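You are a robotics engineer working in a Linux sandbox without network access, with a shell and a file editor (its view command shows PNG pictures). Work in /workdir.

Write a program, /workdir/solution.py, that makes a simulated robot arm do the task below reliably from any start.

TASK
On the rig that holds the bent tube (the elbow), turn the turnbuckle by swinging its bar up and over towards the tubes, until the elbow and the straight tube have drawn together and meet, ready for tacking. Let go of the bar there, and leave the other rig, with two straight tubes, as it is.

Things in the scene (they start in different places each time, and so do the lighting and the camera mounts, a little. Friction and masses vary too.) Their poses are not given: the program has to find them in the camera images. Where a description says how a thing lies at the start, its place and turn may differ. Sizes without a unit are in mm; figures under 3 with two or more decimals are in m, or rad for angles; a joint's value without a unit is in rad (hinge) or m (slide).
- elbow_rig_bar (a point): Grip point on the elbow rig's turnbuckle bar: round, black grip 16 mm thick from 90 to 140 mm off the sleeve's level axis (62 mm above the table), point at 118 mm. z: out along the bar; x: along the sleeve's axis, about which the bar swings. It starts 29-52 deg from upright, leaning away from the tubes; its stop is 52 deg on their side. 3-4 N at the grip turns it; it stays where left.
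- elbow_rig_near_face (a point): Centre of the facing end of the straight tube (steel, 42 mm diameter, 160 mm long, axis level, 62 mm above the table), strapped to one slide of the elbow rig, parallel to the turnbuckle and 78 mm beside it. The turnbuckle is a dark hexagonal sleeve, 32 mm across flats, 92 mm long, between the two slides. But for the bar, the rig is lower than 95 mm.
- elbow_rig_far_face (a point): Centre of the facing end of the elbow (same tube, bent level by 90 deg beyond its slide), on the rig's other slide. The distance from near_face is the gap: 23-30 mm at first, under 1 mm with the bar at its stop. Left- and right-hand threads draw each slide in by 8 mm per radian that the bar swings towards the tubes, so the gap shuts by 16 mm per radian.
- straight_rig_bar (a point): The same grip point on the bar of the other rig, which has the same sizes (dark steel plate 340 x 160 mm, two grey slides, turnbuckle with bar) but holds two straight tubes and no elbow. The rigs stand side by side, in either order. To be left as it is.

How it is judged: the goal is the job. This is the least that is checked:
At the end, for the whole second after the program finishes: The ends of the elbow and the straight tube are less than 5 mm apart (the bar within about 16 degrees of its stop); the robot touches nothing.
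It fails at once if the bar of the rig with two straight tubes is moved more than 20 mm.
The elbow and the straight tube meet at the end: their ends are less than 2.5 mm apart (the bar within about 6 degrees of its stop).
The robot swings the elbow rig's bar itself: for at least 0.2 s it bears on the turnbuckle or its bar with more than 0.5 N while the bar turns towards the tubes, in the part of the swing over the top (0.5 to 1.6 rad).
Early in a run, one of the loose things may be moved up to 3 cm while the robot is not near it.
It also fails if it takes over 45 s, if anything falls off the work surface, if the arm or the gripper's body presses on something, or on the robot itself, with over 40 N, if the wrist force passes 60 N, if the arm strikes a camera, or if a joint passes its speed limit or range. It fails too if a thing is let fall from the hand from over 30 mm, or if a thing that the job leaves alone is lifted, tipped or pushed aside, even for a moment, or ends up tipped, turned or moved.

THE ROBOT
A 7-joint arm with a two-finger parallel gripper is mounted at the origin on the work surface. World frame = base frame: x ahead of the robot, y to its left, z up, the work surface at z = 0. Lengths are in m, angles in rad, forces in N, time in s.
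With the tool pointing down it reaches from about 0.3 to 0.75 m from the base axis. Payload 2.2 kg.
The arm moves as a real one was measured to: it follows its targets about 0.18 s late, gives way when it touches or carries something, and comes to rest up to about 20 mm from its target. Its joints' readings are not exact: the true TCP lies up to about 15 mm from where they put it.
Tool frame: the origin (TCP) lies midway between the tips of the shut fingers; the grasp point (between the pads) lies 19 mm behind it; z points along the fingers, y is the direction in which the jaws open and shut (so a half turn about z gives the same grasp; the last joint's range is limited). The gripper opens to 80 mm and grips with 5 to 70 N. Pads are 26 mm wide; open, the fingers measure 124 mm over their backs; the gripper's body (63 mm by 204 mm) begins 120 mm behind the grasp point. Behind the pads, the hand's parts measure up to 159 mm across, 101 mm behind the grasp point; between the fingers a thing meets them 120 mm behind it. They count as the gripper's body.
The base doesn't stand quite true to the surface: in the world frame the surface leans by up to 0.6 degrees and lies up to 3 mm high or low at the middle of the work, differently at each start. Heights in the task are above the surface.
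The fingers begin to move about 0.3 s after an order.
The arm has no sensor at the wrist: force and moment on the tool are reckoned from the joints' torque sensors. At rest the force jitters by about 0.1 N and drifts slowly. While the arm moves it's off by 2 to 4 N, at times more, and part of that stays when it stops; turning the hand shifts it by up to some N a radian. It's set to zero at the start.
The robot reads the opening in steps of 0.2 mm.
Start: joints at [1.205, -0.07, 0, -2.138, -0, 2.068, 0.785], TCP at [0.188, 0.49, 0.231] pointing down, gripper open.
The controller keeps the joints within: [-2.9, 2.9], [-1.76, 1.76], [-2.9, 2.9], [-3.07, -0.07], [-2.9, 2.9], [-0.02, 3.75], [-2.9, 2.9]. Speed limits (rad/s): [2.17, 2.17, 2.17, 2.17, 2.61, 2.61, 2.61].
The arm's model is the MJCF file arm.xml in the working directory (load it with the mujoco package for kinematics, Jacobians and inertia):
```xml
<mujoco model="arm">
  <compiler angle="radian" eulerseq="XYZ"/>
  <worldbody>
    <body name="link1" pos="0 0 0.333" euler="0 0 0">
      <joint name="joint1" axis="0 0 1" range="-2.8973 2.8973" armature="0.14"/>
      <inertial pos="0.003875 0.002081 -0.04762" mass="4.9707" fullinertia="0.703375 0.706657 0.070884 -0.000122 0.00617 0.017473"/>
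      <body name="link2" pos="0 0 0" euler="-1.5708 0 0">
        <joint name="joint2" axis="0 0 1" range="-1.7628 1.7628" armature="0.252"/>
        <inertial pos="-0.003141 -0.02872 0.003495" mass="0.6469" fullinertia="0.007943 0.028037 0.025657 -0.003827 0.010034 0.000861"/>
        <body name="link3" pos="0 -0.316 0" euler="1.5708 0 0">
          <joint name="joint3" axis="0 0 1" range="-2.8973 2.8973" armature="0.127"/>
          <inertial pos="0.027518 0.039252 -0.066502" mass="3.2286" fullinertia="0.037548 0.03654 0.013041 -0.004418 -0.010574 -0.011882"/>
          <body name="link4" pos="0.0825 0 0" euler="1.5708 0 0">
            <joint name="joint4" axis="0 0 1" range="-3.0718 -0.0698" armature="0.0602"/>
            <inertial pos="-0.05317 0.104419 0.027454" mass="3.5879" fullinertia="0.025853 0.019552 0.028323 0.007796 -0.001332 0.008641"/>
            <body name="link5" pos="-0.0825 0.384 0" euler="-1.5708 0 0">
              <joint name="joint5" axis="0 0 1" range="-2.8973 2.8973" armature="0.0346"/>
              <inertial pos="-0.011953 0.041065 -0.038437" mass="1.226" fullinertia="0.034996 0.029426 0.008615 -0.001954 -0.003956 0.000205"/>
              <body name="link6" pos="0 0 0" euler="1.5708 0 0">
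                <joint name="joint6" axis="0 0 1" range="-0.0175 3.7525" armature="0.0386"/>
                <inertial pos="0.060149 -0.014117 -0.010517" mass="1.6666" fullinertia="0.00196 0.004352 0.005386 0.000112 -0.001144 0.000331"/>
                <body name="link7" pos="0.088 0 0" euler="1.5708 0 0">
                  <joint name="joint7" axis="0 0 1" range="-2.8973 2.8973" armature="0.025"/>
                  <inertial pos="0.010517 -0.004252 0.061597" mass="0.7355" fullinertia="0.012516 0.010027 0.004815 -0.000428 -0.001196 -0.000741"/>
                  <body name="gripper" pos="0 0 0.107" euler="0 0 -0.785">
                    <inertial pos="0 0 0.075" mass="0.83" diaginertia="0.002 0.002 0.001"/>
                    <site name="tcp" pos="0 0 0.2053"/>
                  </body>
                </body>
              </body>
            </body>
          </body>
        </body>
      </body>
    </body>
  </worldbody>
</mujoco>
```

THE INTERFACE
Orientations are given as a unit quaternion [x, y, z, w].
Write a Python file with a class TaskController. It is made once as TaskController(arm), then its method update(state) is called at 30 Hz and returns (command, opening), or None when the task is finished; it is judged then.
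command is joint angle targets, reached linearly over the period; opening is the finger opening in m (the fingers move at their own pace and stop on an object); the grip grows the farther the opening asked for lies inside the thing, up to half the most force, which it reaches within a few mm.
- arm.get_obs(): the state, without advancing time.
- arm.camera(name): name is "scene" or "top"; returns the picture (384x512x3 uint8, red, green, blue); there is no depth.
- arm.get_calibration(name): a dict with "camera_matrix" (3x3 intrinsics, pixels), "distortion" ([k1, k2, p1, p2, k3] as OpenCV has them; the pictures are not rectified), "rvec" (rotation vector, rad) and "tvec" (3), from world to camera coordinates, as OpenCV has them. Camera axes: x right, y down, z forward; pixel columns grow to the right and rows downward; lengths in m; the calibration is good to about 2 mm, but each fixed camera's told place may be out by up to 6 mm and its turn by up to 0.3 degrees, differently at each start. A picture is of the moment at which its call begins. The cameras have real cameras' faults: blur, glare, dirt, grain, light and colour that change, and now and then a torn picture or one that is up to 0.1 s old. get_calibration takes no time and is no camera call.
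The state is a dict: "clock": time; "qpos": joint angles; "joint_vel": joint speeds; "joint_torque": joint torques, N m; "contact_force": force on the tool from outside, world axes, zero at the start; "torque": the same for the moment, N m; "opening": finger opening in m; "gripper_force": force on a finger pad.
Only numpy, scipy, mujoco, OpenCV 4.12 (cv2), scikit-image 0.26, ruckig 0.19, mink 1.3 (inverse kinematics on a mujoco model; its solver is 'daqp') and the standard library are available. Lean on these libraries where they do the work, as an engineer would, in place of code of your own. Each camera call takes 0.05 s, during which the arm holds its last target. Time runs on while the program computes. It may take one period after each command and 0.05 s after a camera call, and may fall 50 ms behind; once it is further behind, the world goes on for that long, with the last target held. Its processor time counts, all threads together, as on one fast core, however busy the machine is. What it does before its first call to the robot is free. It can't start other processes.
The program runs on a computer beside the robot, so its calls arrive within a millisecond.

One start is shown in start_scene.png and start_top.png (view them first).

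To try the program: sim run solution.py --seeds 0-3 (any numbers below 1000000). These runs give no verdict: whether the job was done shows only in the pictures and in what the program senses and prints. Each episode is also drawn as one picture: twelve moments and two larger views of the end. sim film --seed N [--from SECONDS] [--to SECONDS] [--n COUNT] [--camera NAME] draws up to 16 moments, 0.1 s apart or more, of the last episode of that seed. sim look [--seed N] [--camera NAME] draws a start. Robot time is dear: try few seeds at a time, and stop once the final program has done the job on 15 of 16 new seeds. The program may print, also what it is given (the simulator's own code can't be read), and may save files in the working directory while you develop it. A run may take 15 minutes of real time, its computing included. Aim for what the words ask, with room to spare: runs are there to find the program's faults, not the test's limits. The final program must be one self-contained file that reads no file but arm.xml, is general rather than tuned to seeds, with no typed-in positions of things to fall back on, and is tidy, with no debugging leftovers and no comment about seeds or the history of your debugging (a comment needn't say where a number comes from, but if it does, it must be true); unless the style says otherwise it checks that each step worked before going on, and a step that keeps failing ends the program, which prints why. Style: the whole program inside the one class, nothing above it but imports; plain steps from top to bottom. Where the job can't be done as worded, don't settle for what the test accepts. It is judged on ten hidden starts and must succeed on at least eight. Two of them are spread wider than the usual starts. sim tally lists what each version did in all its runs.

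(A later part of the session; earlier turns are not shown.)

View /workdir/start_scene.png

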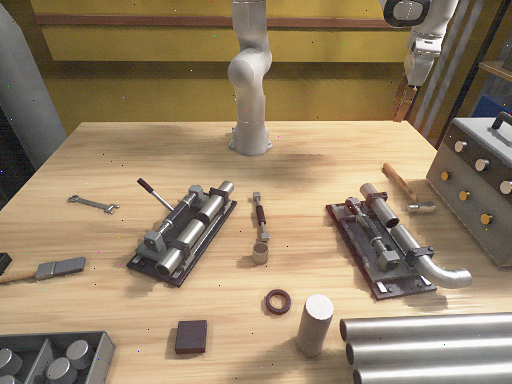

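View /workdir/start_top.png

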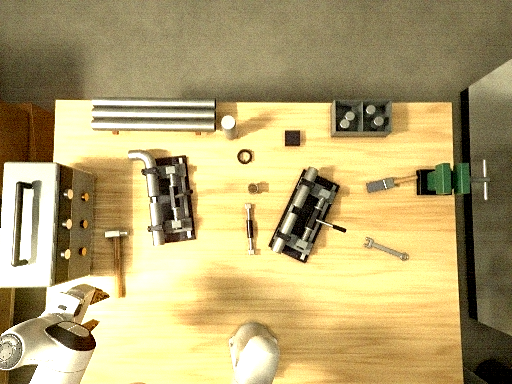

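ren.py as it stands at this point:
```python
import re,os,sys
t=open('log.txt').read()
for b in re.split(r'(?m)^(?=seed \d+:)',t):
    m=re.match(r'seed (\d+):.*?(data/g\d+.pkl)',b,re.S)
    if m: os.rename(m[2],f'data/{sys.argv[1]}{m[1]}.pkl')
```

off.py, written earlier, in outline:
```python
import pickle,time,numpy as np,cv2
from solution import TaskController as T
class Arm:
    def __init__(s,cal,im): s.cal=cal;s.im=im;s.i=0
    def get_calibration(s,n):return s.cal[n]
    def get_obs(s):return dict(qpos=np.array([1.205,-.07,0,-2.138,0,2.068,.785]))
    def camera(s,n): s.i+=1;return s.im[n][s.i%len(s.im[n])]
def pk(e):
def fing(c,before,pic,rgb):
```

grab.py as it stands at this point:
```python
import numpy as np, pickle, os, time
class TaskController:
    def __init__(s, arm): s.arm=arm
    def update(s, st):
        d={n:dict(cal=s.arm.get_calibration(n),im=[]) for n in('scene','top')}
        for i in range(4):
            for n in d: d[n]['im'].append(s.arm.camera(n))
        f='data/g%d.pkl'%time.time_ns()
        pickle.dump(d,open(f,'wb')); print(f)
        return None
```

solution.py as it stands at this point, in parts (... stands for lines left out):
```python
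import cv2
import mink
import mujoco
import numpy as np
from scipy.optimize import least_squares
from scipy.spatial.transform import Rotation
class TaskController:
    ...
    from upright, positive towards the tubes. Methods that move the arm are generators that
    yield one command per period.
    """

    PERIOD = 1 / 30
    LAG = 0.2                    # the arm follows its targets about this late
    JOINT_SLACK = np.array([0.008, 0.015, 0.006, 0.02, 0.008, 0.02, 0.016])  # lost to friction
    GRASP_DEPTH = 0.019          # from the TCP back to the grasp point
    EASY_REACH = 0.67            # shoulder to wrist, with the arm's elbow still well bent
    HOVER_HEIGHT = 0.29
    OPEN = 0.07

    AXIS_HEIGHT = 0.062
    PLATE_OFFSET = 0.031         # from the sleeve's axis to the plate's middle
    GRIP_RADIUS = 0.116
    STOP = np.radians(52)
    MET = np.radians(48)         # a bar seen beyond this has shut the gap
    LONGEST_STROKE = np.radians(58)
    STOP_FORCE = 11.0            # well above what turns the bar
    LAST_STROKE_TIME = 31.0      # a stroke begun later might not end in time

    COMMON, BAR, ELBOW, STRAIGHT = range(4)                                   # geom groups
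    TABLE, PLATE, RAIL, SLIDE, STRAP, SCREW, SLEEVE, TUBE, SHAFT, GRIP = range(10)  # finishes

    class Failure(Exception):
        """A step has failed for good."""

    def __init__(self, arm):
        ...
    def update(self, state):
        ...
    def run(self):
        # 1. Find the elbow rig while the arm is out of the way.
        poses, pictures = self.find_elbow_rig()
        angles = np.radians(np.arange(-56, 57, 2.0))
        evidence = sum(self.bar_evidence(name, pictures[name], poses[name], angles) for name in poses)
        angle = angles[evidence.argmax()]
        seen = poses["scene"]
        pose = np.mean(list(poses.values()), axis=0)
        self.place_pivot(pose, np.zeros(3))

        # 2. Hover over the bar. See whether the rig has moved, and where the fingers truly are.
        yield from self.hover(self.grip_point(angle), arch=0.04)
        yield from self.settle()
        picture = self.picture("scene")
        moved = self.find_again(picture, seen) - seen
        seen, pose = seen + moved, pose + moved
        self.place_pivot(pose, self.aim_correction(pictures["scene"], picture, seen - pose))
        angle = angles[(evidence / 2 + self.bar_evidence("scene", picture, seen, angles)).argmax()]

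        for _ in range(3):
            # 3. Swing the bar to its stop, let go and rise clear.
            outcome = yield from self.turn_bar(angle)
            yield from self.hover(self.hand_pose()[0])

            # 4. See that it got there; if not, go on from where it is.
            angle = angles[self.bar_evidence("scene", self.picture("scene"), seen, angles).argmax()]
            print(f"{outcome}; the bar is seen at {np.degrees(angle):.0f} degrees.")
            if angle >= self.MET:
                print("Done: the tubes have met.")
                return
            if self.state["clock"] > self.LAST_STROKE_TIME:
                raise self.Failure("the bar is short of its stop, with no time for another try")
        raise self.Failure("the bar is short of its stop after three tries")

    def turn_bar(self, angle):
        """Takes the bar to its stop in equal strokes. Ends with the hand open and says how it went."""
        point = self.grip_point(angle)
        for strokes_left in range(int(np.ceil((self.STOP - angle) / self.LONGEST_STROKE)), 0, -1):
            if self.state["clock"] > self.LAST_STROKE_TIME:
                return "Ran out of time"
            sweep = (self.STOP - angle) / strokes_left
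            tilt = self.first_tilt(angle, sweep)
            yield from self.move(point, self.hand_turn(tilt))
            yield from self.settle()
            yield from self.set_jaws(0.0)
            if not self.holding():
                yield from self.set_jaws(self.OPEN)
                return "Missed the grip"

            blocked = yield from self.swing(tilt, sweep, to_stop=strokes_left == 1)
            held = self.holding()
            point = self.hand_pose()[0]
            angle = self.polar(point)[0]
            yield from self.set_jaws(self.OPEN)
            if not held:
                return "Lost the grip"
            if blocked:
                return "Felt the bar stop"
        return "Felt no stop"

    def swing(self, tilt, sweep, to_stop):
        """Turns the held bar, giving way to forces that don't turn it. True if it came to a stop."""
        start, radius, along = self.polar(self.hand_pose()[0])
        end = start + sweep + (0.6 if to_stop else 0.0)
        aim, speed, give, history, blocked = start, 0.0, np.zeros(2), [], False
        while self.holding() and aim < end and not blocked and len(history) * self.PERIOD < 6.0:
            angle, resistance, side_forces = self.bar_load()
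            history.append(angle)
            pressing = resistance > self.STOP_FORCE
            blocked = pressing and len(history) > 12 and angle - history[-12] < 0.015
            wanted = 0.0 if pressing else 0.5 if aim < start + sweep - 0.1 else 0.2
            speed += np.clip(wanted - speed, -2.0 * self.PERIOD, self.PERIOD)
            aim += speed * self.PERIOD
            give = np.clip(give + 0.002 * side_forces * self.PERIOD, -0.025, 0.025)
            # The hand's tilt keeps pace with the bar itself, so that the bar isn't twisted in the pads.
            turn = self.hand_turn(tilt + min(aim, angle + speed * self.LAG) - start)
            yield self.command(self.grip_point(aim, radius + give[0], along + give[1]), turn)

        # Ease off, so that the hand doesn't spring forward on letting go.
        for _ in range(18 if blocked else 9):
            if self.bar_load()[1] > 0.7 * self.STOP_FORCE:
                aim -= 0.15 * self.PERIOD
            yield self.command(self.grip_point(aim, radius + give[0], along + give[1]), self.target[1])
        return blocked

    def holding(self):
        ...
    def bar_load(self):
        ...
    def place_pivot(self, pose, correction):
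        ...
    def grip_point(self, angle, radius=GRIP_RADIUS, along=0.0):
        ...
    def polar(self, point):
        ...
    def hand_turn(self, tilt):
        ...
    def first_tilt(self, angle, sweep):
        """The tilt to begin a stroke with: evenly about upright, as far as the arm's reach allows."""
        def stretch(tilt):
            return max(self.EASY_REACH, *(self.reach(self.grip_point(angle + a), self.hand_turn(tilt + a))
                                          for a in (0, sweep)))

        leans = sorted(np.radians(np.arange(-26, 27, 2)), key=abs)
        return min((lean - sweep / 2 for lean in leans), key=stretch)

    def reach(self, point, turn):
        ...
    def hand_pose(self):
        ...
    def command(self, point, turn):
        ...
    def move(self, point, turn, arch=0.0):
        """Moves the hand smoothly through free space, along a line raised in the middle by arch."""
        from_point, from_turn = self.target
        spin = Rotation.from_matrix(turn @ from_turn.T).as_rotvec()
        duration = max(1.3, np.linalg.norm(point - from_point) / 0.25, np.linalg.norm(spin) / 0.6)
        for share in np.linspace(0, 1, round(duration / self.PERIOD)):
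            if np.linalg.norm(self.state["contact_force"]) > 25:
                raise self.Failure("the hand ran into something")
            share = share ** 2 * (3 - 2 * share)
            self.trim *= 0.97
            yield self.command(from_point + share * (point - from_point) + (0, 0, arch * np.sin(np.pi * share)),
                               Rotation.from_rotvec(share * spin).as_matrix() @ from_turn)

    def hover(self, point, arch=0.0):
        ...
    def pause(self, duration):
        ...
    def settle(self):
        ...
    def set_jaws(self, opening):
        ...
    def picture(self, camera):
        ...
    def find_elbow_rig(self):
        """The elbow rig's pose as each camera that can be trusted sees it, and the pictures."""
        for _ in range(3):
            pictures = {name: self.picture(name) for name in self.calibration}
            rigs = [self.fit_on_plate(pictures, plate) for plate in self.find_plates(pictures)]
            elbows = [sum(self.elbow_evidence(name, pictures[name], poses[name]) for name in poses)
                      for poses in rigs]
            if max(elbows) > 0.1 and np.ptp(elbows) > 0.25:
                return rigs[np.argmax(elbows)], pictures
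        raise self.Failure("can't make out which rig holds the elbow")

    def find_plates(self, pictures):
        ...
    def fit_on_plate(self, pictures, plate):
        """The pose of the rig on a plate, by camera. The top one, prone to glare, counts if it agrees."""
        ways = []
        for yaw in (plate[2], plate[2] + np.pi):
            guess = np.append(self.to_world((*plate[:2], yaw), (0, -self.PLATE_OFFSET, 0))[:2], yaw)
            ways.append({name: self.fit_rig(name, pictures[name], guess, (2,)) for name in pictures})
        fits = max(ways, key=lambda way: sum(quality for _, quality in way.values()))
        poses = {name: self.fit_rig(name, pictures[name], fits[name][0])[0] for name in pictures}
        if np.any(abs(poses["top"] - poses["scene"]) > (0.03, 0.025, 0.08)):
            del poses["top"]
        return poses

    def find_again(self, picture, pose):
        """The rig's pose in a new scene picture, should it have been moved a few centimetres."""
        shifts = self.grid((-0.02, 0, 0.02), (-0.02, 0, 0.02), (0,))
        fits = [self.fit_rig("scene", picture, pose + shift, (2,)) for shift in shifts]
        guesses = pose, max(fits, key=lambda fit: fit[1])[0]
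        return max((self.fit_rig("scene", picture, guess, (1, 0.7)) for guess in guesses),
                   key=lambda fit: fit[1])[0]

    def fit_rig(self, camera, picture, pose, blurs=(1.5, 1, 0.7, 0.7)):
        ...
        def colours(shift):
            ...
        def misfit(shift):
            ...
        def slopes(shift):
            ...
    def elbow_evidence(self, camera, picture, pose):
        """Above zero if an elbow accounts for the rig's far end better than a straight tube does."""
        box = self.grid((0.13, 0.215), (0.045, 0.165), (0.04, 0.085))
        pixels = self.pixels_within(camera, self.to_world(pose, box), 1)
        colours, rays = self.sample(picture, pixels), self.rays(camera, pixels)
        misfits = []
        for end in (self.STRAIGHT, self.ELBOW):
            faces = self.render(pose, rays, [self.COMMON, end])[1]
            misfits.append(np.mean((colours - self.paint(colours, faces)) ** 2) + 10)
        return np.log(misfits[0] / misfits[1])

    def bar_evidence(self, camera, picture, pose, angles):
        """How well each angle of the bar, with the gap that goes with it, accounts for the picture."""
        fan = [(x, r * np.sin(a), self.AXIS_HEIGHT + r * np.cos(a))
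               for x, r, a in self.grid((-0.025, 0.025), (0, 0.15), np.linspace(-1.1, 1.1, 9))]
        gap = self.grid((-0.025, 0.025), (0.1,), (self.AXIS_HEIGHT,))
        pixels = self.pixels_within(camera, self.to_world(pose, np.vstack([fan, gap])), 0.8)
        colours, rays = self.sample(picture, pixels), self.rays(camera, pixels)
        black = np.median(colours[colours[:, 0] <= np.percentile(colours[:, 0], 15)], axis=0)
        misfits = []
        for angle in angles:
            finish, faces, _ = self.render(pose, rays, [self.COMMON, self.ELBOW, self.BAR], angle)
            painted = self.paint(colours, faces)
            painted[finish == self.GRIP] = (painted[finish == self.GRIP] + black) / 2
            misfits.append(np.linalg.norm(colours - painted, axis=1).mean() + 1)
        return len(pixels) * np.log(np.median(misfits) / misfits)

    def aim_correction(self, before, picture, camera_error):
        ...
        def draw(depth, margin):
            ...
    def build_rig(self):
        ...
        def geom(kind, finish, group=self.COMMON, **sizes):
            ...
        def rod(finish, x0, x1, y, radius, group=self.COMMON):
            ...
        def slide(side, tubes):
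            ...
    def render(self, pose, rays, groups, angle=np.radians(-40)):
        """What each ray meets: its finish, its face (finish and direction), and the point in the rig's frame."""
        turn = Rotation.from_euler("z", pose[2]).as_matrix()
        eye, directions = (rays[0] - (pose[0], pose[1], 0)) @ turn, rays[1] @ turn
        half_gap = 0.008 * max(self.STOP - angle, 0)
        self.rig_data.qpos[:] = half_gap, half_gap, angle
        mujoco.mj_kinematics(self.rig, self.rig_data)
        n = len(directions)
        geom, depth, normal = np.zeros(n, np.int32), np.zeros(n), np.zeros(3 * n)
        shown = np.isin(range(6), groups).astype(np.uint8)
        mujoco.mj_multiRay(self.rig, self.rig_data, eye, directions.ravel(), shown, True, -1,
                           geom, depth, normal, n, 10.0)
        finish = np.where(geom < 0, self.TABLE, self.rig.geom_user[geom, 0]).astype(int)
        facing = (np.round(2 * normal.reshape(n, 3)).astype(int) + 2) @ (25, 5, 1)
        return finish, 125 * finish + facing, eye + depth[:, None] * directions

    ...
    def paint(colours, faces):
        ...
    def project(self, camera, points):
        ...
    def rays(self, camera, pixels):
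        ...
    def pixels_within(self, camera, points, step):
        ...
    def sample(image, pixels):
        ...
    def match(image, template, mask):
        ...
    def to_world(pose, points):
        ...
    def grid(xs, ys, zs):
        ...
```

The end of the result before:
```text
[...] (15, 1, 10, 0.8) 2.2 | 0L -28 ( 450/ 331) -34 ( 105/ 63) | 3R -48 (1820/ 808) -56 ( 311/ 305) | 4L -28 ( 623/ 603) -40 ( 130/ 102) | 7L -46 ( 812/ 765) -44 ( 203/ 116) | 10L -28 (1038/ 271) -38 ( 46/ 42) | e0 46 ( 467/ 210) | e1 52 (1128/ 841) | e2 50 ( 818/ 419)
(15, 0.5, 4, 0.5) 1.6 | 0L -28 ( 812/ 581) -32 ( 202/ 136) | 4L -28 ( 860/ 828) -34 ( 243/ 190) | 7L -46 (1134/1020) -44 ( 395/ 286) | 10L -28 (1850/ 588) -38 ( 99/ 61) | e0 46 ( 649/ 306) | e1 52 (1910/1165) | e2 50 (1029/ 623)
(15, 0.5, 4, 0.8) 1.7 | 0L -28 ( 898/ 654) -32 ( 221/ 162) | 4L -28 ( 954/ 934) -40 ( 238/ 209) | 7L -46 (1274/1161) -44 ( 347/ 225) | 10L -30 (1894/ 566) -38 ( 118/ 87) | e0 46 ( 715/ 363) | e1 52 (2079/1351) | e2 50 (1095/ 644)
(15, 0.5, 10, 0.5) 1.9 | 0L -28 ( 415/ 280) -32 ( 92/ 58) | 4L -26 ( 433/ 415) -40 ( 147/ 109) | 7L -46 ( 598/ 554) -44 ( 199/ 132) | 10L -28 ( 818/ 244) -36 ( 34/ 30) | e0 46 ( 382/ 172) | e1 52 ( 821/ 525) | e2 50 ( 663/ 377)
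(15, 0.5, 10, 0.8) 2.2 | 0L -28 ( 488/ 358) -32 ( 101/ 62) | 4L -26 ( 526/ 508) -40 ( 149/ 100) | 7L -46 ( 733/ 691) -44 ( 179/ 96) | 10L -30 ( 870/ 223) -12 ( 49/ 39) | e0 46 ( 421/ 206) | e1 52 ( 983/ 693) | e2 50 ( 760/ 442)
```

```bash
cd /workdir; python3 - <<'E'
s=open('solution.py').read()
def rep(a,b):
    global s
    assert s.count(a)==1,a
    s=s.replace(a,b)
rep("""        colours, rays = self.sample(picture, pixels), self.rays(camera, pixels)
        black""","""        colours, rays = self.sample(picture, pixels) * (1, 0.5, 0.5), self.rays(camera, pixels)
        black""")
rep("""misfits.append(np.linalg.norm(colours - painted, axis=1).mean() + 1)
        return len(pixels) * np.log(np.median(misfits) / misfits)""","""misfits.append(np.log(((colours - painted) ** 2).sum(axis=1) + 16).sum())
        return np.median(misfits) - np.array(misfits)""")
rep("""        half_gap = 0.008 * max(self.STOP - angle, 0)
""","""        # One gap serves all the starting angles, lest the slides' edges outweigh the bar itself.
        half_gap = 0.013 if angle < -0.35 else 0.008 * max(self.STOP - angle, 0)
""")
rep("    MET = np.radians(48)         # a bar seen beyond this has shut the gap\n","    SIGHT_ERROR = np.radians(9)  # allowed for in the bar's angle as seen\n")
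a=s.index("        for _ in range(3):\n            # 3.");b=s.index("    def turn_bar")
s=s[:a]+'''        ruled_out = np.zeros(len(angles), bool)
        for _ in range(3):
            # 3. Swing the bar to its stop, let go and rise clear.
            outcome = yield from self.turn_bar(angle)
            yield from self.hover(self.hand_pose()[0])
            if outcome == self.MISSED:
                ruled_out |= abs(angles - angle) < np.radians(5)

            # 4. The stop must be both felt and seen; if not, go on from where the bar is.
            evidence = self.bar_evidence("scene", self.picture("scene"), seen, angles)
            angle = angles[np.where(ruled_out, -np.inf, evidence).argmax()]
            print(f"{outcome}; the bar is seen at {np.degrees(angle):.0f} degrees.")
            if outcome == self.STOPPED and angle > self.STOP - self.SIGHT_ERROR:
                print("Done: the bar is at its stop, where the tubes meet.")
                return
            if self.state["clock"] > self.LAST_STROKE_TIME:
                raise self.Failure("the bar isn't known to be at its stop, with no time for another try")
        raise self.Failure("the bar isn't known to be at its stop after three tries")

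'''+s[b:]
rep('return "Missed the grip"','return self.MISSED')
rep('return "Felt the bar stop"','return self.STOPPED')
rep("    COMMON, BAR,",'    MISSED, STOPPED = "Missed the grip", "Felt the bar stop"\n    COMMON, BAR,')
rep("        for strokes_left in range(int(np.ceil((self.STOP - angle) / self.LONGEST_STROKE)), 0, -1):","        strokes = max(1, int(np.ceil((self.STOP - angle) / self.LONGEST_STROKE)))\n        for strokes_left in range(strokes, 0, -1):")
open('solution.py','w').write(s)
E
cat > dbg_tail.py <<'E'

import pickle,time
Base=TaskController
class TaskController(Base):
    def __init__(s,arm):
        s.log=[];s.shots=[];s.notes=[];Base.__init__(s,arm)
    def update(s,st):
        r=Base.update(s,st)
        if s.pivot is not None: s.log.append((st,s.target,s.pivot,s.axes,s.opening))
        if r is None:
            f='data/g%d.pkl'%time.time_ns(); pickle.dump(dict(log=s.log,shots=s.shots,cal=s.calibration),open(f,'wb')); print(f)
        return r
    def picture(s,n):
        p=Base.picture(s,n)
        s.shots.append((n,(cv2.cvtColor(p/np.float32([1,1.5,1.5]),cv2.COLOR_Lab2RGB)*255).round().astype(np.uint8),s.state));return p
    def place_pivot(s,pose,c):
        Base.place_pivot(s,pose,c)
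        if c.any(): print('pose',pose.round(3),'corr',(c*1000).round(1))
    def swing(s,tilt,sweep,to_stop):
        a=s.polar(s.hand_pose()[0]);t=s.state['clock'];b=yield from Base.swing(s,tilt,sweep,to_stop);e=s.polar(s.hand_pose()[0])
        print('t %.1f-%.1f tilt %.0f'%(t,s.state['clock'],np.degrees(tilt)),(np.array([a,e])*(57.3,1000,1000)).round().tolist(),b,s.state['opening']);return b
E
cat solution.py dbg_tail.py > dbg.py; sim run dbg.py --seeds 4,9,11,14 | tee log.txt; python3 ren.py d
```

```text
seed 4: ran (22.2 s, 1.37 s of it while the program computed)
  peaks (forces smoothed over 0.04 s; joint_speed as a share of its limit): {'wrist_N': 12.28, 'joint_speed': 0.51}
  printed:
    pose [0.508 0.344 0.29 ] corr [0.7 2.1 0.7]
    t 8.7-11.0 tilt -22 [[-35.0, 118.0, 11.0], [9.0, 115.0, 13.0]] False 0.013049999999999999
    t 15.3-18.3 tilt -22 [[9.0, 115.0, 11.0], [50.0, 109.0, 12.0]] True 0.013049999999999999
    Felt the bar stop; the bar is seen at 50 degrees.
    Done: the bar is at its stop, where the tubes meet.
    data/g1799215815731140466.pkl
seed 9: ran (24.9 s, 1.4 s of it while the program computed)
  peaks (forces smoothed over 0.04 s; joint_speed as a share of its limit): {'wrist_N': 14.94, 'joint_speed': 0.47}
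  printed:
    pose [ 0.449 -0.094  0.016] corr [ -0.9 -10.3   5.2]
    t 10.5-12.9 tilt -24 [[-42.0, 116.0, 3.0], [5.0, 119.0, 7.0]] False 0.013275
    t 17.1-20.9 tilt -24 [[5.0, 118.0, 4.0], [53.0, 123.0, 9.0]] True 0.013275
    Felt the bar stop; the bar is seen at 52 degrees.
    Done: the bar is at its stop, where the tubes meet.
    data/g1799215818286897613.pkl
seed 11: ran (21.85 s, 1.38 s of it while the program computed)
  peaks (forces smoothed over 0.04 s; joint_speed as a share of its limit): {'wrist_N': 14.21, 'joint_speed': 0.38}
  printed:
    pose [ 0.427  0.334 -0.261] corr [-4.7 -3.1  6. ]
    t 7.8-10.1 tilt -22 [[-35.0, 116.0, -5.0], [8.0, 120.0, -3.0]] False 0.0135
    t 14.2-17.9 tilt -22 [[9.0, 120.0, -6.0], [54.0, 124.0, -3.0]] True 0.013275
    Felt the bar stop; the bar is seen at 52 degrees.
    Done: the bar is at its stop, where the tubes meet.
    data/g1799215814093548793.pkl
seed 14: ran (24.24 s, 1.64 s of it while the program computed)
  peaks (forces smoothed over 0.04 s; joint_speed as a share of its limit): {'wrist_N': 12.13, 'joint_speed': 0.42}
  printed:
    pose [ 0.574 -0.306 -0.154] corr [ -0.3 -11.3   9.9]
    t 10.5-12.8 tilt -22 [[-38.0, 117.0, -1.0], [8.0, 120.0, 4.0]] False 0.013275
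    t 16.9-20.3 tilt -22 [[8.0, 119.0, 0.0], [53.0, 123.0, 6.0]] True 0.013275
    Felt the bar stop; the bar is seen at 52 degrees.
    Done: the bar is at its stop, where the tubes meet.
    data/g1799215815860690108.pkl
seed 4 drawn, picture: /workdir/pics/film_25_4.png
seed 9 drawn, picture: /workdir/pics/film_25_9.png
seed 11 drawn, picture: /workdir/pics/film_25_11.png
seed 14 drawn, picture: /workdir/pics/film_25_14.png
4 run
```

```bash
cd /workdir; cat > an3.py <<'E'
from off import *
import sys
rows=[]
for s in sys.argv[1:]:
    D=pickle.load(open(f'data/d{s}.pkl','rb'));S=D['shots'];arm=Arm(D['cal'],{'scene':[S[0][1]],'top':[S[1][1]]});c=T(arm);P,F=c.find_elbow_rig()
    arm.im['scene']=[S[2][1]];pic=c.picture('scene');p2=c.find_again(pic,P['scene']);c.state=S[2][2];cor,sc,o=fing(c,F['scene'],pic,S[2][1]);print(s,P,p2,cor,sc)
    r=[o[:,:313]]
    for i,n,p,h in((0,'scene',P['scene'],70),(1,'top',P.get('top',p2),55),(2,'scene',p2,70),(-1,'scene',None,35)):
        px=(np.dstack(np.meshgrid(*[np.linspace(-h,h,313)]*2))+c.project(n,c.to_world(P['scene'],(0,.05,.07)))).astype(np.float32);o=cv2.remap(S[i][1],px,None,cv2.INTER_CUBIC)
        if p is not None:
            L=c.render(p,c.rays(n,px.reshape(-1,2)),[0,2])[0].reshape(313,313);o[(L!=np.roll(L,1,0))|(L!=np.roll(L,1,1))]=(0,255,0)
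        r.append(o)
    rows.append(np.hstack(r))
cv2.imwrite('z.png',np.vstack(rows)[...,::-1])
E
cat > an4.py <<'E'
from off import *
import sys
from scipy.spatial.transform import Rotation
np.set_printoptions(precision=1)
D=pickle.load(open(f'data/d{sys.argv[1]}.pkl','rb'));c=T(Arm(D['cal'],0))
for st,tg,c.pivot,c.axes,op in D['log'][::8]:
    if st['clock']<float(sys.argv[2]):continue
    c.state=st;p,R=c.hand_pose();a,res,side=c.bar_load();z=-R[:,2]@c.axes
    print('%.1f ang %.1f tilt %.1f res %.1f'%(st['clock'],np.degrees(a),np.degrees(np.arctan2(z[1],z[2])),res),side,'err',1000*(p-tg[0])@c.axes,'o %.0f'%(1000*st['opening']))
E
python3 an3.py 4 9 11 14; python3 an4.py 9 8
```

View /workdir/z.png

```text
4 {'scene': array([0.504, 0.347, 0.284]), 'top': array([0.51 , 0.343, 0.293])} [0.504 0.346 0.286] [ 0.001  0.001 -0.001] 0.8787060379981995
9 {'scene': array([ 0.447, -0.094,  0.017]), 'top': array([ 0.453, -0.093,  0.015])} [ 0.446 -0.094  0.018] [-0.    -0.011  0.004] 0.8799469470977783
11 {'scene': array([ 0.411,  0.33 , -0.263])} [ 0.413  0.33  -0.261] [0.001 0.005 0.001] 0.9279563426971436
14 {'scene': array([ 0.576, -0.306, -0.158]), 'top': array([ 0.573, -0.306, -0.149])} [ 0.575 -0.306 -0.158] [-0.001 -0.011  0.01 ] 0.6876057982444763
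8.2 ang -43.8 tilt -23.2 res 0.7 [-1.4 -0.6] err [-0.6 -1.4 -3.7] o 70
8.4 ang -43.0 tilt -23.2 res 0.7 [-1.5 -1.2] err [ 2.4 -1.1 -1.7] o 70
8.7 ang -43.1 tilt -23.3 res 0.6 [-1.6 -1.3] err [ 2.4 -1.7 -1.6] o 70
8.9 ang -43.2 tilt -23.3 res 0.5 [-1.7 -1.1] err [ 2.3 -1.9 -1.5] o 70
9.2 ang -43.1 tilt -23.3 res 0.3 [-1.3 -1.1] err [ 2.2 -1.6 -1.5] o 70
9.5 ang -42.7 tilt -23.5 res 0.4 [-1.4 -0.8] err [ 1.4 -0.8 -1.4] o 70
9.8 ang -42.5 tilt -23.5 res 0.5 [-1.2 -0.9] err [ 1.3 -0.6 -0.8] o 67
10.0 ang -42.5 tilt -23.5 res 0.5 [-1.3 -0.9] err [ 1.3 -0.6 -0.8] o 41
10.3 ang -42.2 tilt -23.6 res 4.0 [-3.8  6.3] err [ 2.2 -0.2 -0.3] o 14
10.6 ang -42.0 tilt -23.6 res 2.3 [-2.8  0.4] err [-0.  -0.5  0. ] o 13
10.8 ang -41.8 tilt -23.5 res 4.8 [-1.8  0. ] err [ 0.1 -5.8 -3.3] o 13
11.1 ang -38.0 tilt -19.6 res 4.3 [1.2 0.5] err [  0.2 -11.4  -6.6] o 13
11.3 ang -30.4 tilt -12.6 res 3.6 [0.1 1.8] err [  0.5 -12.3  -5.1] o 13
11.6 ang -22.3 tilt -4.8 res 3.8 [-0.2  2.3] err [  0.2 -12.1  -2.5] o 13
11.9 ang -13.8 tilt 3.6 res 2.6 [-0.8  2.6] err [ -0.3 -10.9   0.6] o 13
12.2 ang -5.8 tilt 11.5 res 0.4 [1.3 2.3] err [ -1.3 -10.    3.2] o 13
12.4 ang 1.5 tilt 18.5 res 0.6 [-1.5  7.8] err [-3.8 -4.3  3.8] o 13
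12.7 ang 4.1 tilt 22.3 res -0.3 [3.1 6.4] err [-5.4 -1.9  3.8] o 13
12.9 ang 4.9 tilt 23.0 res -0.9 [3.8 4.7] err [-5.3 -0.5  3.7] o 13
13.2 ang 4.8 tilt 23.0 res -0.8 [2.1 5.1] err [-5.4 -0.5  3.7] o 15
13.5 ang 3.4 tilt 23.6 res -1.2 [-1.4 -0.5] err [-15.4  -3.7  -1.1] o 39
13.8 ang 2.7 tilt 23.6 res -0.8 [-2.  -0.3] err [-18.9  -5.4  -5.3] o 66
14.0 ang 2.6 tilt 23.5 res -1.0 [-1.8 -0.4] err [-18.6  -5.6  -5.7] o 70
14.3 ang 5.1 tilt 17.4 res -2.1 [-2.5  0.4] err [-13.5  -0.8  -8.6] o 70
14.6 ang 3.9 tilt 5.1 res -1.3 [-0.1  0.8] err [-2.3 -2.1  2.3] o 70
14.8 ang 4.2 tilt -8.7 res -0.7 [-0.6 -0.8] err [-8.9 -1.4  0.6] o 70
15.1 ang 5.5 tilt -19.4 res -1.4 [-0.9 -0.4] err [-7.8  1.1 -1.7] o 70
15.3 ang 4.3 tilt -23.4 res -0.5 [-1.2 -0.1] err [-4.1 -1.5 -4.3] o 70
15.6 ang 5.9 tilt -23.6 res -0.6 [-1.   0.2] err [-0.9  1.8 -3.8] o 70
15.9 ang 5.4 tilt -23.6 res -1.1 [-0.7  0.5] err [ 1.1  1.1 -1.9] o 70
16.1 ang 4.6 tilt -23.6 res -0.8 [-0.9  0.1] err [ 1.2 -0.6 -1.4] o 70
16.4 ang 4.7 tilt -23.7 res -0.8 [-0.8  0. ] err [ 1.2 -0.5 -1.4] o 58
16.7 ang 4.7 tilt -23.7 res -0.9 [-0.8 -0.1] err [ 1.2 -0.4 -1.4] o 31
16.9 ang 4.9 tilt -24.3 res 0.9 [-3.2 -1.8] err [-3.6  0.  -1.5] o 13
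17.2 ang 4.9 tilt -24.4 res 0.2 [-0.9 -0.5] err [ 0.3 -1.9  1. ] o 13
17.5 ang 5.7 tilt -23.1 res 1.1 [ 2.  -0.6] err [ 0.8 -9.9  2.1] o 13
17.8 ang 12.1 tilt -17.1 res 1.5 [ 1.4 -0.4] err [  2.  -12.1   3.9] o 13
18.0 ang 19.8 tilt -9.5 res 0.8 [0.6 1.2] err [  3.  -11.    6.1] o 13
18.3 ang 27.8 tilt -1.5 res 0.1 [0.  1.9] err [ 3.1 -8.9  8.3] o 13
18.6 ang 35.4 tilt 6.5 res -0.8 [0.2 5.7] err [ 1.7 -7.1 10.5] o 13
18.8 ang 43.4 tilt 14.0 res 1.4 [4.4 3.5] err [ 0.7 -5.3  9.7] o 13
19.1 ang 48.2 tilt 19.0 res 0.9 [1.3 1.4] err [-0.4 -3.3  7.1] o 13
19.4 ang 50.7 tilt 21.9 res -0.8 [0.8 0.7] err [-0.4 -3.9  8. ] o 13
19.6 ang 52.3 tilt 24.6 res 2.9 [ 1.9 -0.8] err [-0.1 -5.8 10.4] o 13
19.9 ang 52.4 tilt 25.9 res 6.3 [ 2.5 -2.1] err [ 0.9 -9.9 15.2] o 13
20.1 ang 52.5 tilt 26.3 res 9.2 [ 2.8 -2.8] err [  2.3 -14.   20.3] o 13
20.4 ang 52.7 tilt 26.8 res 13.6 [ 3.  -3.3] err [  3.3 -15.6  21.5] o 13
20.7 ang 52.6 tilt 26.8 res 9.7 [ 4. -4.] err [  3.3 -13.5  17. ] o 13
20.9 ang 52.5 tilt 26.7 res 6.1 [ 1.8 -1.9] err [  3.2 -13.1  16. ] o 13
21.2 ang 52.5 tilt 26.7 res 6.0 [ 1.7 -1.9] err [  3.2 -13.1  16.1] o 13
21.5 ang 54.2 tilt 26.3 res -1.3 [0.7 0. ] err [  1.3 -10.7  13.4] o 32
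21.8 ang 54.8 tilt 26.3 res -1.7 [ 0.9 -0. ] err [  0.6 -10.4  11.9] o 59
22.0 ang 54.8 tilt 26.3 res -1.8 [ 0.7 -0.1] err [ 0.5 -9.9  4.1] o 70
22.3 ang 54.3 tilt 24.0 res -3.4 [-0.2 -1. ] err [ -0.4  -4.  -28.7] o 70
22.6 ang 42.3 tilt 17.0 res -1.4 [-0.6  0.9] err [  7.6  -2.1 -40.9] o 70
22.8 ang 29.8 tilt 9.1 res -0.2 [ 0.  -0.9] err [  7.6  -3.9 -28.3] o 70
23.1 ang 24.1 tilt 2.6 res -0.9 [-0.  -0.4] err [ 4.2 -4.  -6.8] o 70
23.4 ang 22.8 tilt 0.3 res -1.5 [-0.2 -0.2] err [ 4.8 -2.7  9.4] o 70
```

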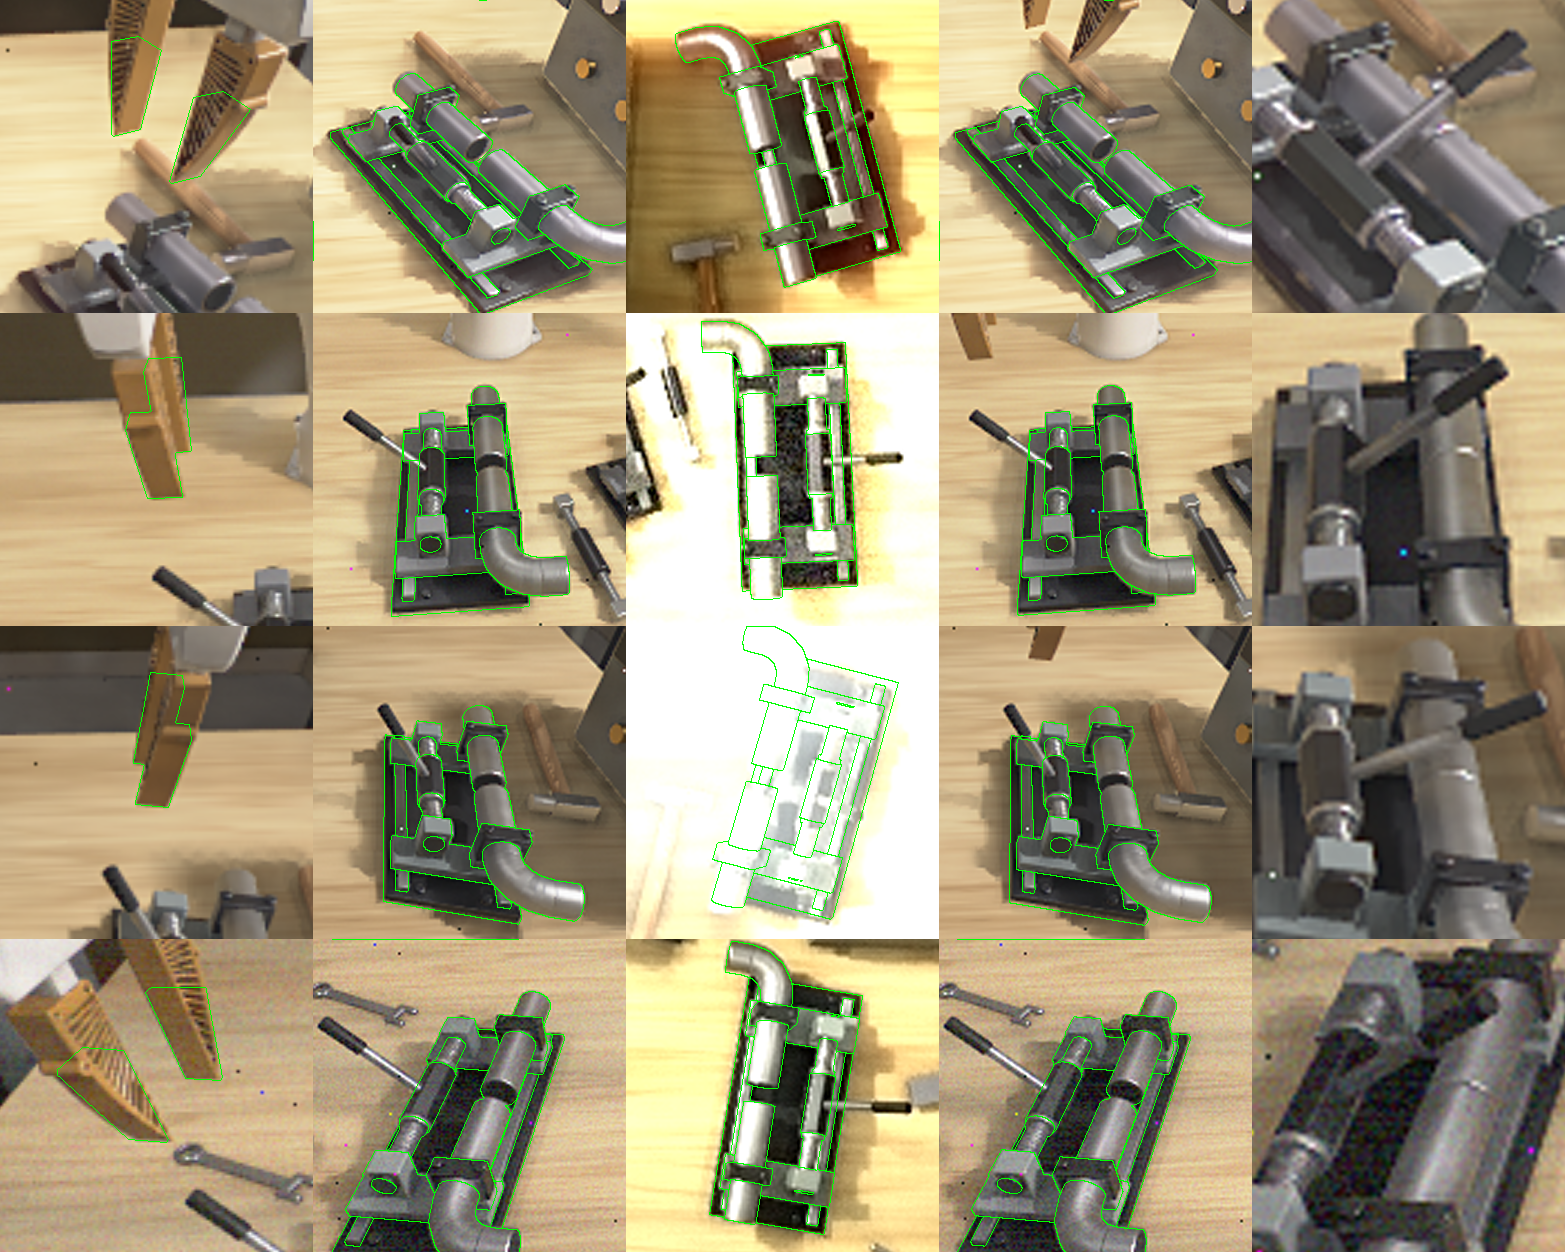

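```bash
cd /workdir; python3 - <<'E'
s=open('solution.py').read()
def rep(a,b):
    global s
    assert s.count(a)==1,a
    s=s.replace(a,b)
rep("OPEN = 0.07\n","OPEN = 0.078\n")
rep("31.0      #","30.0      #")
rep("    MISSED, STOPPED","    GOOD_FIT = 0.35              # least share of the picture's variance that a rig must account for\n\n    MISSED, STOPPED")
rep("in time\n\n    GOOD","in time\n    GOOD")
rep("""            # The hand's tilt keeps""","""            self.trim *= self.TRIM_FADE
            # The hand's tilt keeps""")
rep("self.trim *= 0.97","self.trim *= self.TRIM_FADE")
rep("    GRASP_DEPTH =","    TRIM_FADE = 0.97             # per period of motion: a trim only suits the place it was found at\n    GRASP_DEPTH =")
rep('''by camera. The top one, prone to glare, counts if it agrees."""''','''by camera. A poor or stray fit gives way to the better one."""''')
rep('''        poses = {name: self.fit_rig(name, pictures[name], fits[name][0])[0] for name in pictures}
        if np.any(abs(poses["top"] - poses["scene"]) > (0.03, 0.025, 0.08)):
            del poses["top"]
        return poses
''','''        fits = {name: self.fit_rig(name, pictures[name], fits[name][0]) for name in pictures}
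        best = max(fits.values(), key=lambda fit: fit[1])[0]
        return {name: pose if quality > self.GOOD_FIT and np.all(abs(pose - best) < (0.028, 0.022, 0.08)) else best
                for name, (pose, quality) in fits.items()}
''')
rep('''        return max((self.fit_rig("scene", picture, guess, (1, 0.7)) for guess in guesses),
                   key=lambda fit: fit[1])[0]
''','''        fits = [self.fit_rig("scene", picture, guess, (1, 0.7)) for guess in guesses]
        found, quality = max(fits, key=lambda fit: fit[1])
        return found if quality > self.GOOD_FIT else pose
''')
rep("as each camera that can be trusted sees it","as each camera sees it")
open('solution.py','w').write(s)
E
cat > kin.py <<'E'
from off import *
import itertools
d=pickle.load(open('data/s0.pkl','rb'))
for x,y,yaw in itertools.product((.38,.63),(-.36,-.07,.15,.38),(-.65,0,.65)):
    c=T(Arm({n:d[n]['cal'] for n in d},0));c.state['contact_force']=np.zeros(3);c.place_pivot((x,y,yaw),np.zeros(3));a=-c.STOP;tl=[]
    def g():
        yield from c.hover(c.grip_point(a),.04)
        for a0 in(a,0):
            t=c.first_tilt(a0,c.STOP);tl.append(round(np.degrees(t)));yield from c.move(c.grip_point(a0),c.hand_turn(t))
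            for u in np.linspace(0,c.STOP,55): yield c.command(c.grip_point(a0+u),c.hand_turn(t+u))
        for u in np.linspace(0,.25,35): yield c.command(c.grip_point(c.STOP+u),c.target[1])
        yield from c.hover(c.grip_point(c.STOP))
    Q=[];E=[]
    for _ in g():
        c.state['qpos']=c.planned.q;Q.append(c.planned.q);E.append(np.linalg.norm(c.hand_pose()[0]-c.target[0]))
    Q=np.array(Q);r=c.planned.model.jnt_range;m=np.minimum(Q-r[:,0],r[:,1]-Q).min(0)
    print(x,y,yaw,tl,'err %.0f v %.1f margin %.2f j%d'%(1000*max(E),abs(np.diff(Q,axis=0)).max()*30,m.min(),m.argmin()+1))
E
python3 kin.py
(cat solution.py dbg_tail.py; cat <<'E'
    first=True
    def turn_bar(s,angle):
        if s.first: angle+=.5;s.first=False
        return (yield from Base.turn_bar(s,angle))
E
) > fault.py; sim run fault.py --seeds 1 | tee log.txt; python3 ren.py f
```

```text
0.38 -0.36 -0.65 [-26, -26] err 0 v 1.2 margin 0.37 j4
0.38 -0.36 0 [-26, -26] err 0 v 1.4 margin 0.40 j4
0.38 -0.36 0.65 [-24, -26] err 1 v 1.5 margin 0.11 j4
0.38 -0.07 -0.65 [-26, -26] err 0 v 1.2 margin 0.24 j4
0.38 -0.07 0 [-26, -26] err 0 v 1.3 margin 0.36 j4
0.38 -0.07 0.65 [-26, -26] err 1 v 1.5 margin 0.00 j4
0.38 0.15 -0.65 [-26, -26] err 8 v 1.5 margin 0.00 j4
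0.38 0.15 0 [-26, -26] err 0 v 1.3 margin 0.34 j4
0.38 0.15 0.65 [-26, -26] err 0 v 1.5 margin 0.39 j4
0.38 0.38 -0.65 [-26, -30] err 1 v 1.5 margin 0.15 j4
0.38 0.38 0 [-26, -26] err 0 v 1.2 margin 0.45 j4
0.38 0.38 0.65 [-26, -26] err 0 v 1.5 margin 0.84 j4
0.63 -0.36 -0.65 [-32, -48] err 0 v 1.0 margin 0.22 j4
0.63 -0.36 0 [0, -6] err 8 v 1.5 margin 0.00 j4
0.63 -0.36 0.65 [0, -2] err 49 v 1.5 margin -0.00 j4
0.63 -0.07 -0.65 [-26, -34] err 0 v 1.2 margin 0.49 j4
0.63 -0.07 0 [-26, -26] err 0 v 1.1 margin 0.73 j4
0.63 -0.07 0.65 [-12, -26] err 0 v 1.4 margin 0.53 j4
0.63 0.15 -0.65 [-30, -46] err 1 v 1.5 margin 0.43 j4
0.63 0.15 0 [-26, -26] err 0 v 1.1 margin 0.61 j4
0.63 0.15 0.65 [-20, -26] err 0 v 1.3 margin 0.53 j4
0.63 0.38 -0.65 [-52, -52] err 30 v 1.5 margin -0.00 j4
0.63 0.38 0 [-50, -52] err 14 v 1.4 margin -0.00 j4
0.63 0.38 0.65 [0, -14] err 0 v 1.3 margin 0.11 j4
seed 1: ran (33.0 s, 1.62 s of it while the program computed)
  peaks (forces smoothed over 0.04 s; joint_speed as a share of its limit): {'wrist_N': 14.87, 'joint_speed': 0.45}
  printed:
    pose [ 0.495 -0.252 -0.133] corr [  0.8 -13.7   9. ]
    Missed the grip; the bar is seen at -56 degrees.
    t 17.3-19.9 tilt -27 [[-56.0, 116.0, -3.0], [0.0, 119.0, 4.0]] False 0.013049999999999999
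    t 25.3-29.0 tilt -26 [[-0.0, 120.0, -1.0], [50.0, 126.0, 6.0]] True 0.013049999999999999
    Felt the bar stop; the bar is seen at 52 degrees.
    Done: the bar is at its stop, where the tubes meet.
    data/g1799215932419556350.pkl
seed 1 drawn, picture: /workdir/pics/film_26_1.png
1 run
```

```bash
cd /workdir; python3 - <<'E'
s=open('solution.py').read()
def rep(a,b):
    global s
    assert s.count(a)==1,a
    s=s.replace(a,b)
rep("    EASY_REACH = 0.67            # shoulder to wrist, with the arm's elbow still well bent","    EASY_REACH = 0.26, 0.67      # shoulder to wrist, the arm neither folded up nor stretched out")
rep('''        def stretch(tilt):
            return max(self.EASY_REACH, *(self.reach(self.grip_point(angle + a), self.hand_turn(tilt + a))
                                          for a in (0, sweep)))
''','''        def strain(tilt):
            reaches = [self.reach(self.grip_point(angle + a), self.hand_turn(tilt + a)) for a in (0, sweep)]
            return np.abs(reaches - np.clip(reaches, *self.EASY_REACH)).max()
''')
rep("key=stretch","key=strain")
open('solution.py','w').write(s)
E
python3 kin.py | head -12; sim run solution.py --seeds 1000-1005
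```

```text
0.38 -0.36 -0.65 [-26, -26] err 0 v 1.2 margin 0.37 j4
0.38 -0.36 0 [-26, -26] err 0 v 1.4 margin 0.40 j4
0.38 -0.36 0.65 [-24, -34] err 0 v 1.5 margin 0.15 j4
0.38 -0.07 -0.65 [-26, -26] err 0 v 1.2 margin 0.24 j4
0.38 -0.07 0 [-26, -26] err 0 v 1.3 margin 0.36 j4
0.38 -0.07 0.65 [-34, -52] err 0 v 1.5 margin 0.11 j4
0.38 0.15 -0.65 [0, -20] err 0 v 1.0 margin 0.19 j4
0.38 0.15 0 [-26, -26] err 0 v 1.3 margin 0.34 j4
0.38 0.15 0.65 [-26, -26] err 0 v 1.5 margin 0.39 j4
0.38 0.38 -0.65 [-22, -30] err 0 v 1.4 margin 0.19 j4
0.38 0.38 0 [-26, -26] err 0 v 1.2 margin 0.45 j4
0.38 0.38 0.65 [-26, -26] err 0 v 1.5 margin 0.84 j4
seed 1000: ran (25.02 s, 1.32 s of it while the program computed)
  peaks (forces smoothed over 0.04 s; joint_speed as a share of its limit): {'wrist_N': 16.69, 'joint_speed': 0.5}
  printed:
    Felt the bar stop; the bar is seen at 52 degrees.
    Done: the bar is at its stop, where the tubes meet.
seed 1001: ran (24.04 s, 1.27 s of it while the program computed)
  peaks (forces smoothed over 0.04 s; joint_speed as a share of its limit): {'wrist_N': 14.76, 'joint_speed': 0.48}
  printed:
    Felt the bar stop; the bar is seen at 50 degrees.
    Done: the bar is at its stop, where the tubes meet.
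seed 1002: ran (25.04 s, 1.38 s of it while the program computed)
  peaks (forces smoothed over 0.04 s; joint_speed as a share of its limit): {'wrist_N': 14.3, 'joint_speed': 0.46}
  printed:
    Felt the bar stop; the bar is seen at 52 degrees.
    Done: the bar is at its stop, where the tubes meet.
seed 1003: ran (22.99 s, 1.32 s of it while the program computed)
  peaks (forces smoothed over 0.04 s; joint_speed as a share of its limit): {'wrist_N': 13.56, 'joint_speed': 0.56}
  printed:
    Felt the bar stop; the bar is seen at 50 degrees.
    Done: the bar is at its stop, where the tubes meet.
seed 1004: ran (23.15 s, 1.35 s of it while the program computed)
  peaks (forces smoothed over 0.04 s; joint_speed as a share of its limit): {'wrist_N': 13.74, 'joint_speed': 0.4}
  printed:
    Felt the bar stop; the bar is seen at 50 degrees.
    Done: the bar is at its stop, where the tubes meet.
seed 1005: ran (23.35 s, 1.45 s of it while the program computed)
  peaks (forces smoothed over 0.04 s; joint_speed as a share of its limit): {'wrist_N': 14.76, 'joint_speed': 0.53}
  printed:
    Felt the bar stop; the bar is seen at 52 degrees.
    Done: the bar is at its stop, where the tubes meet.
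seed 1000 drawn, picture: /workdir/pics/film_32_1000.png
seed 1001 drawn, picture: /workdir/pics/film_32_1001.png
seed 1002 drawn, picture: /workdir/pics/film_32_1002.png
seed 1003 drawn, picture: /workdir/pics/film_32_1003.png
seed 1004 drawn, picture: /workdir/pics/film_32_1004.png
seed 1005 drawn, picture: /workdir/pics/film_32_1005.png
6 run
```

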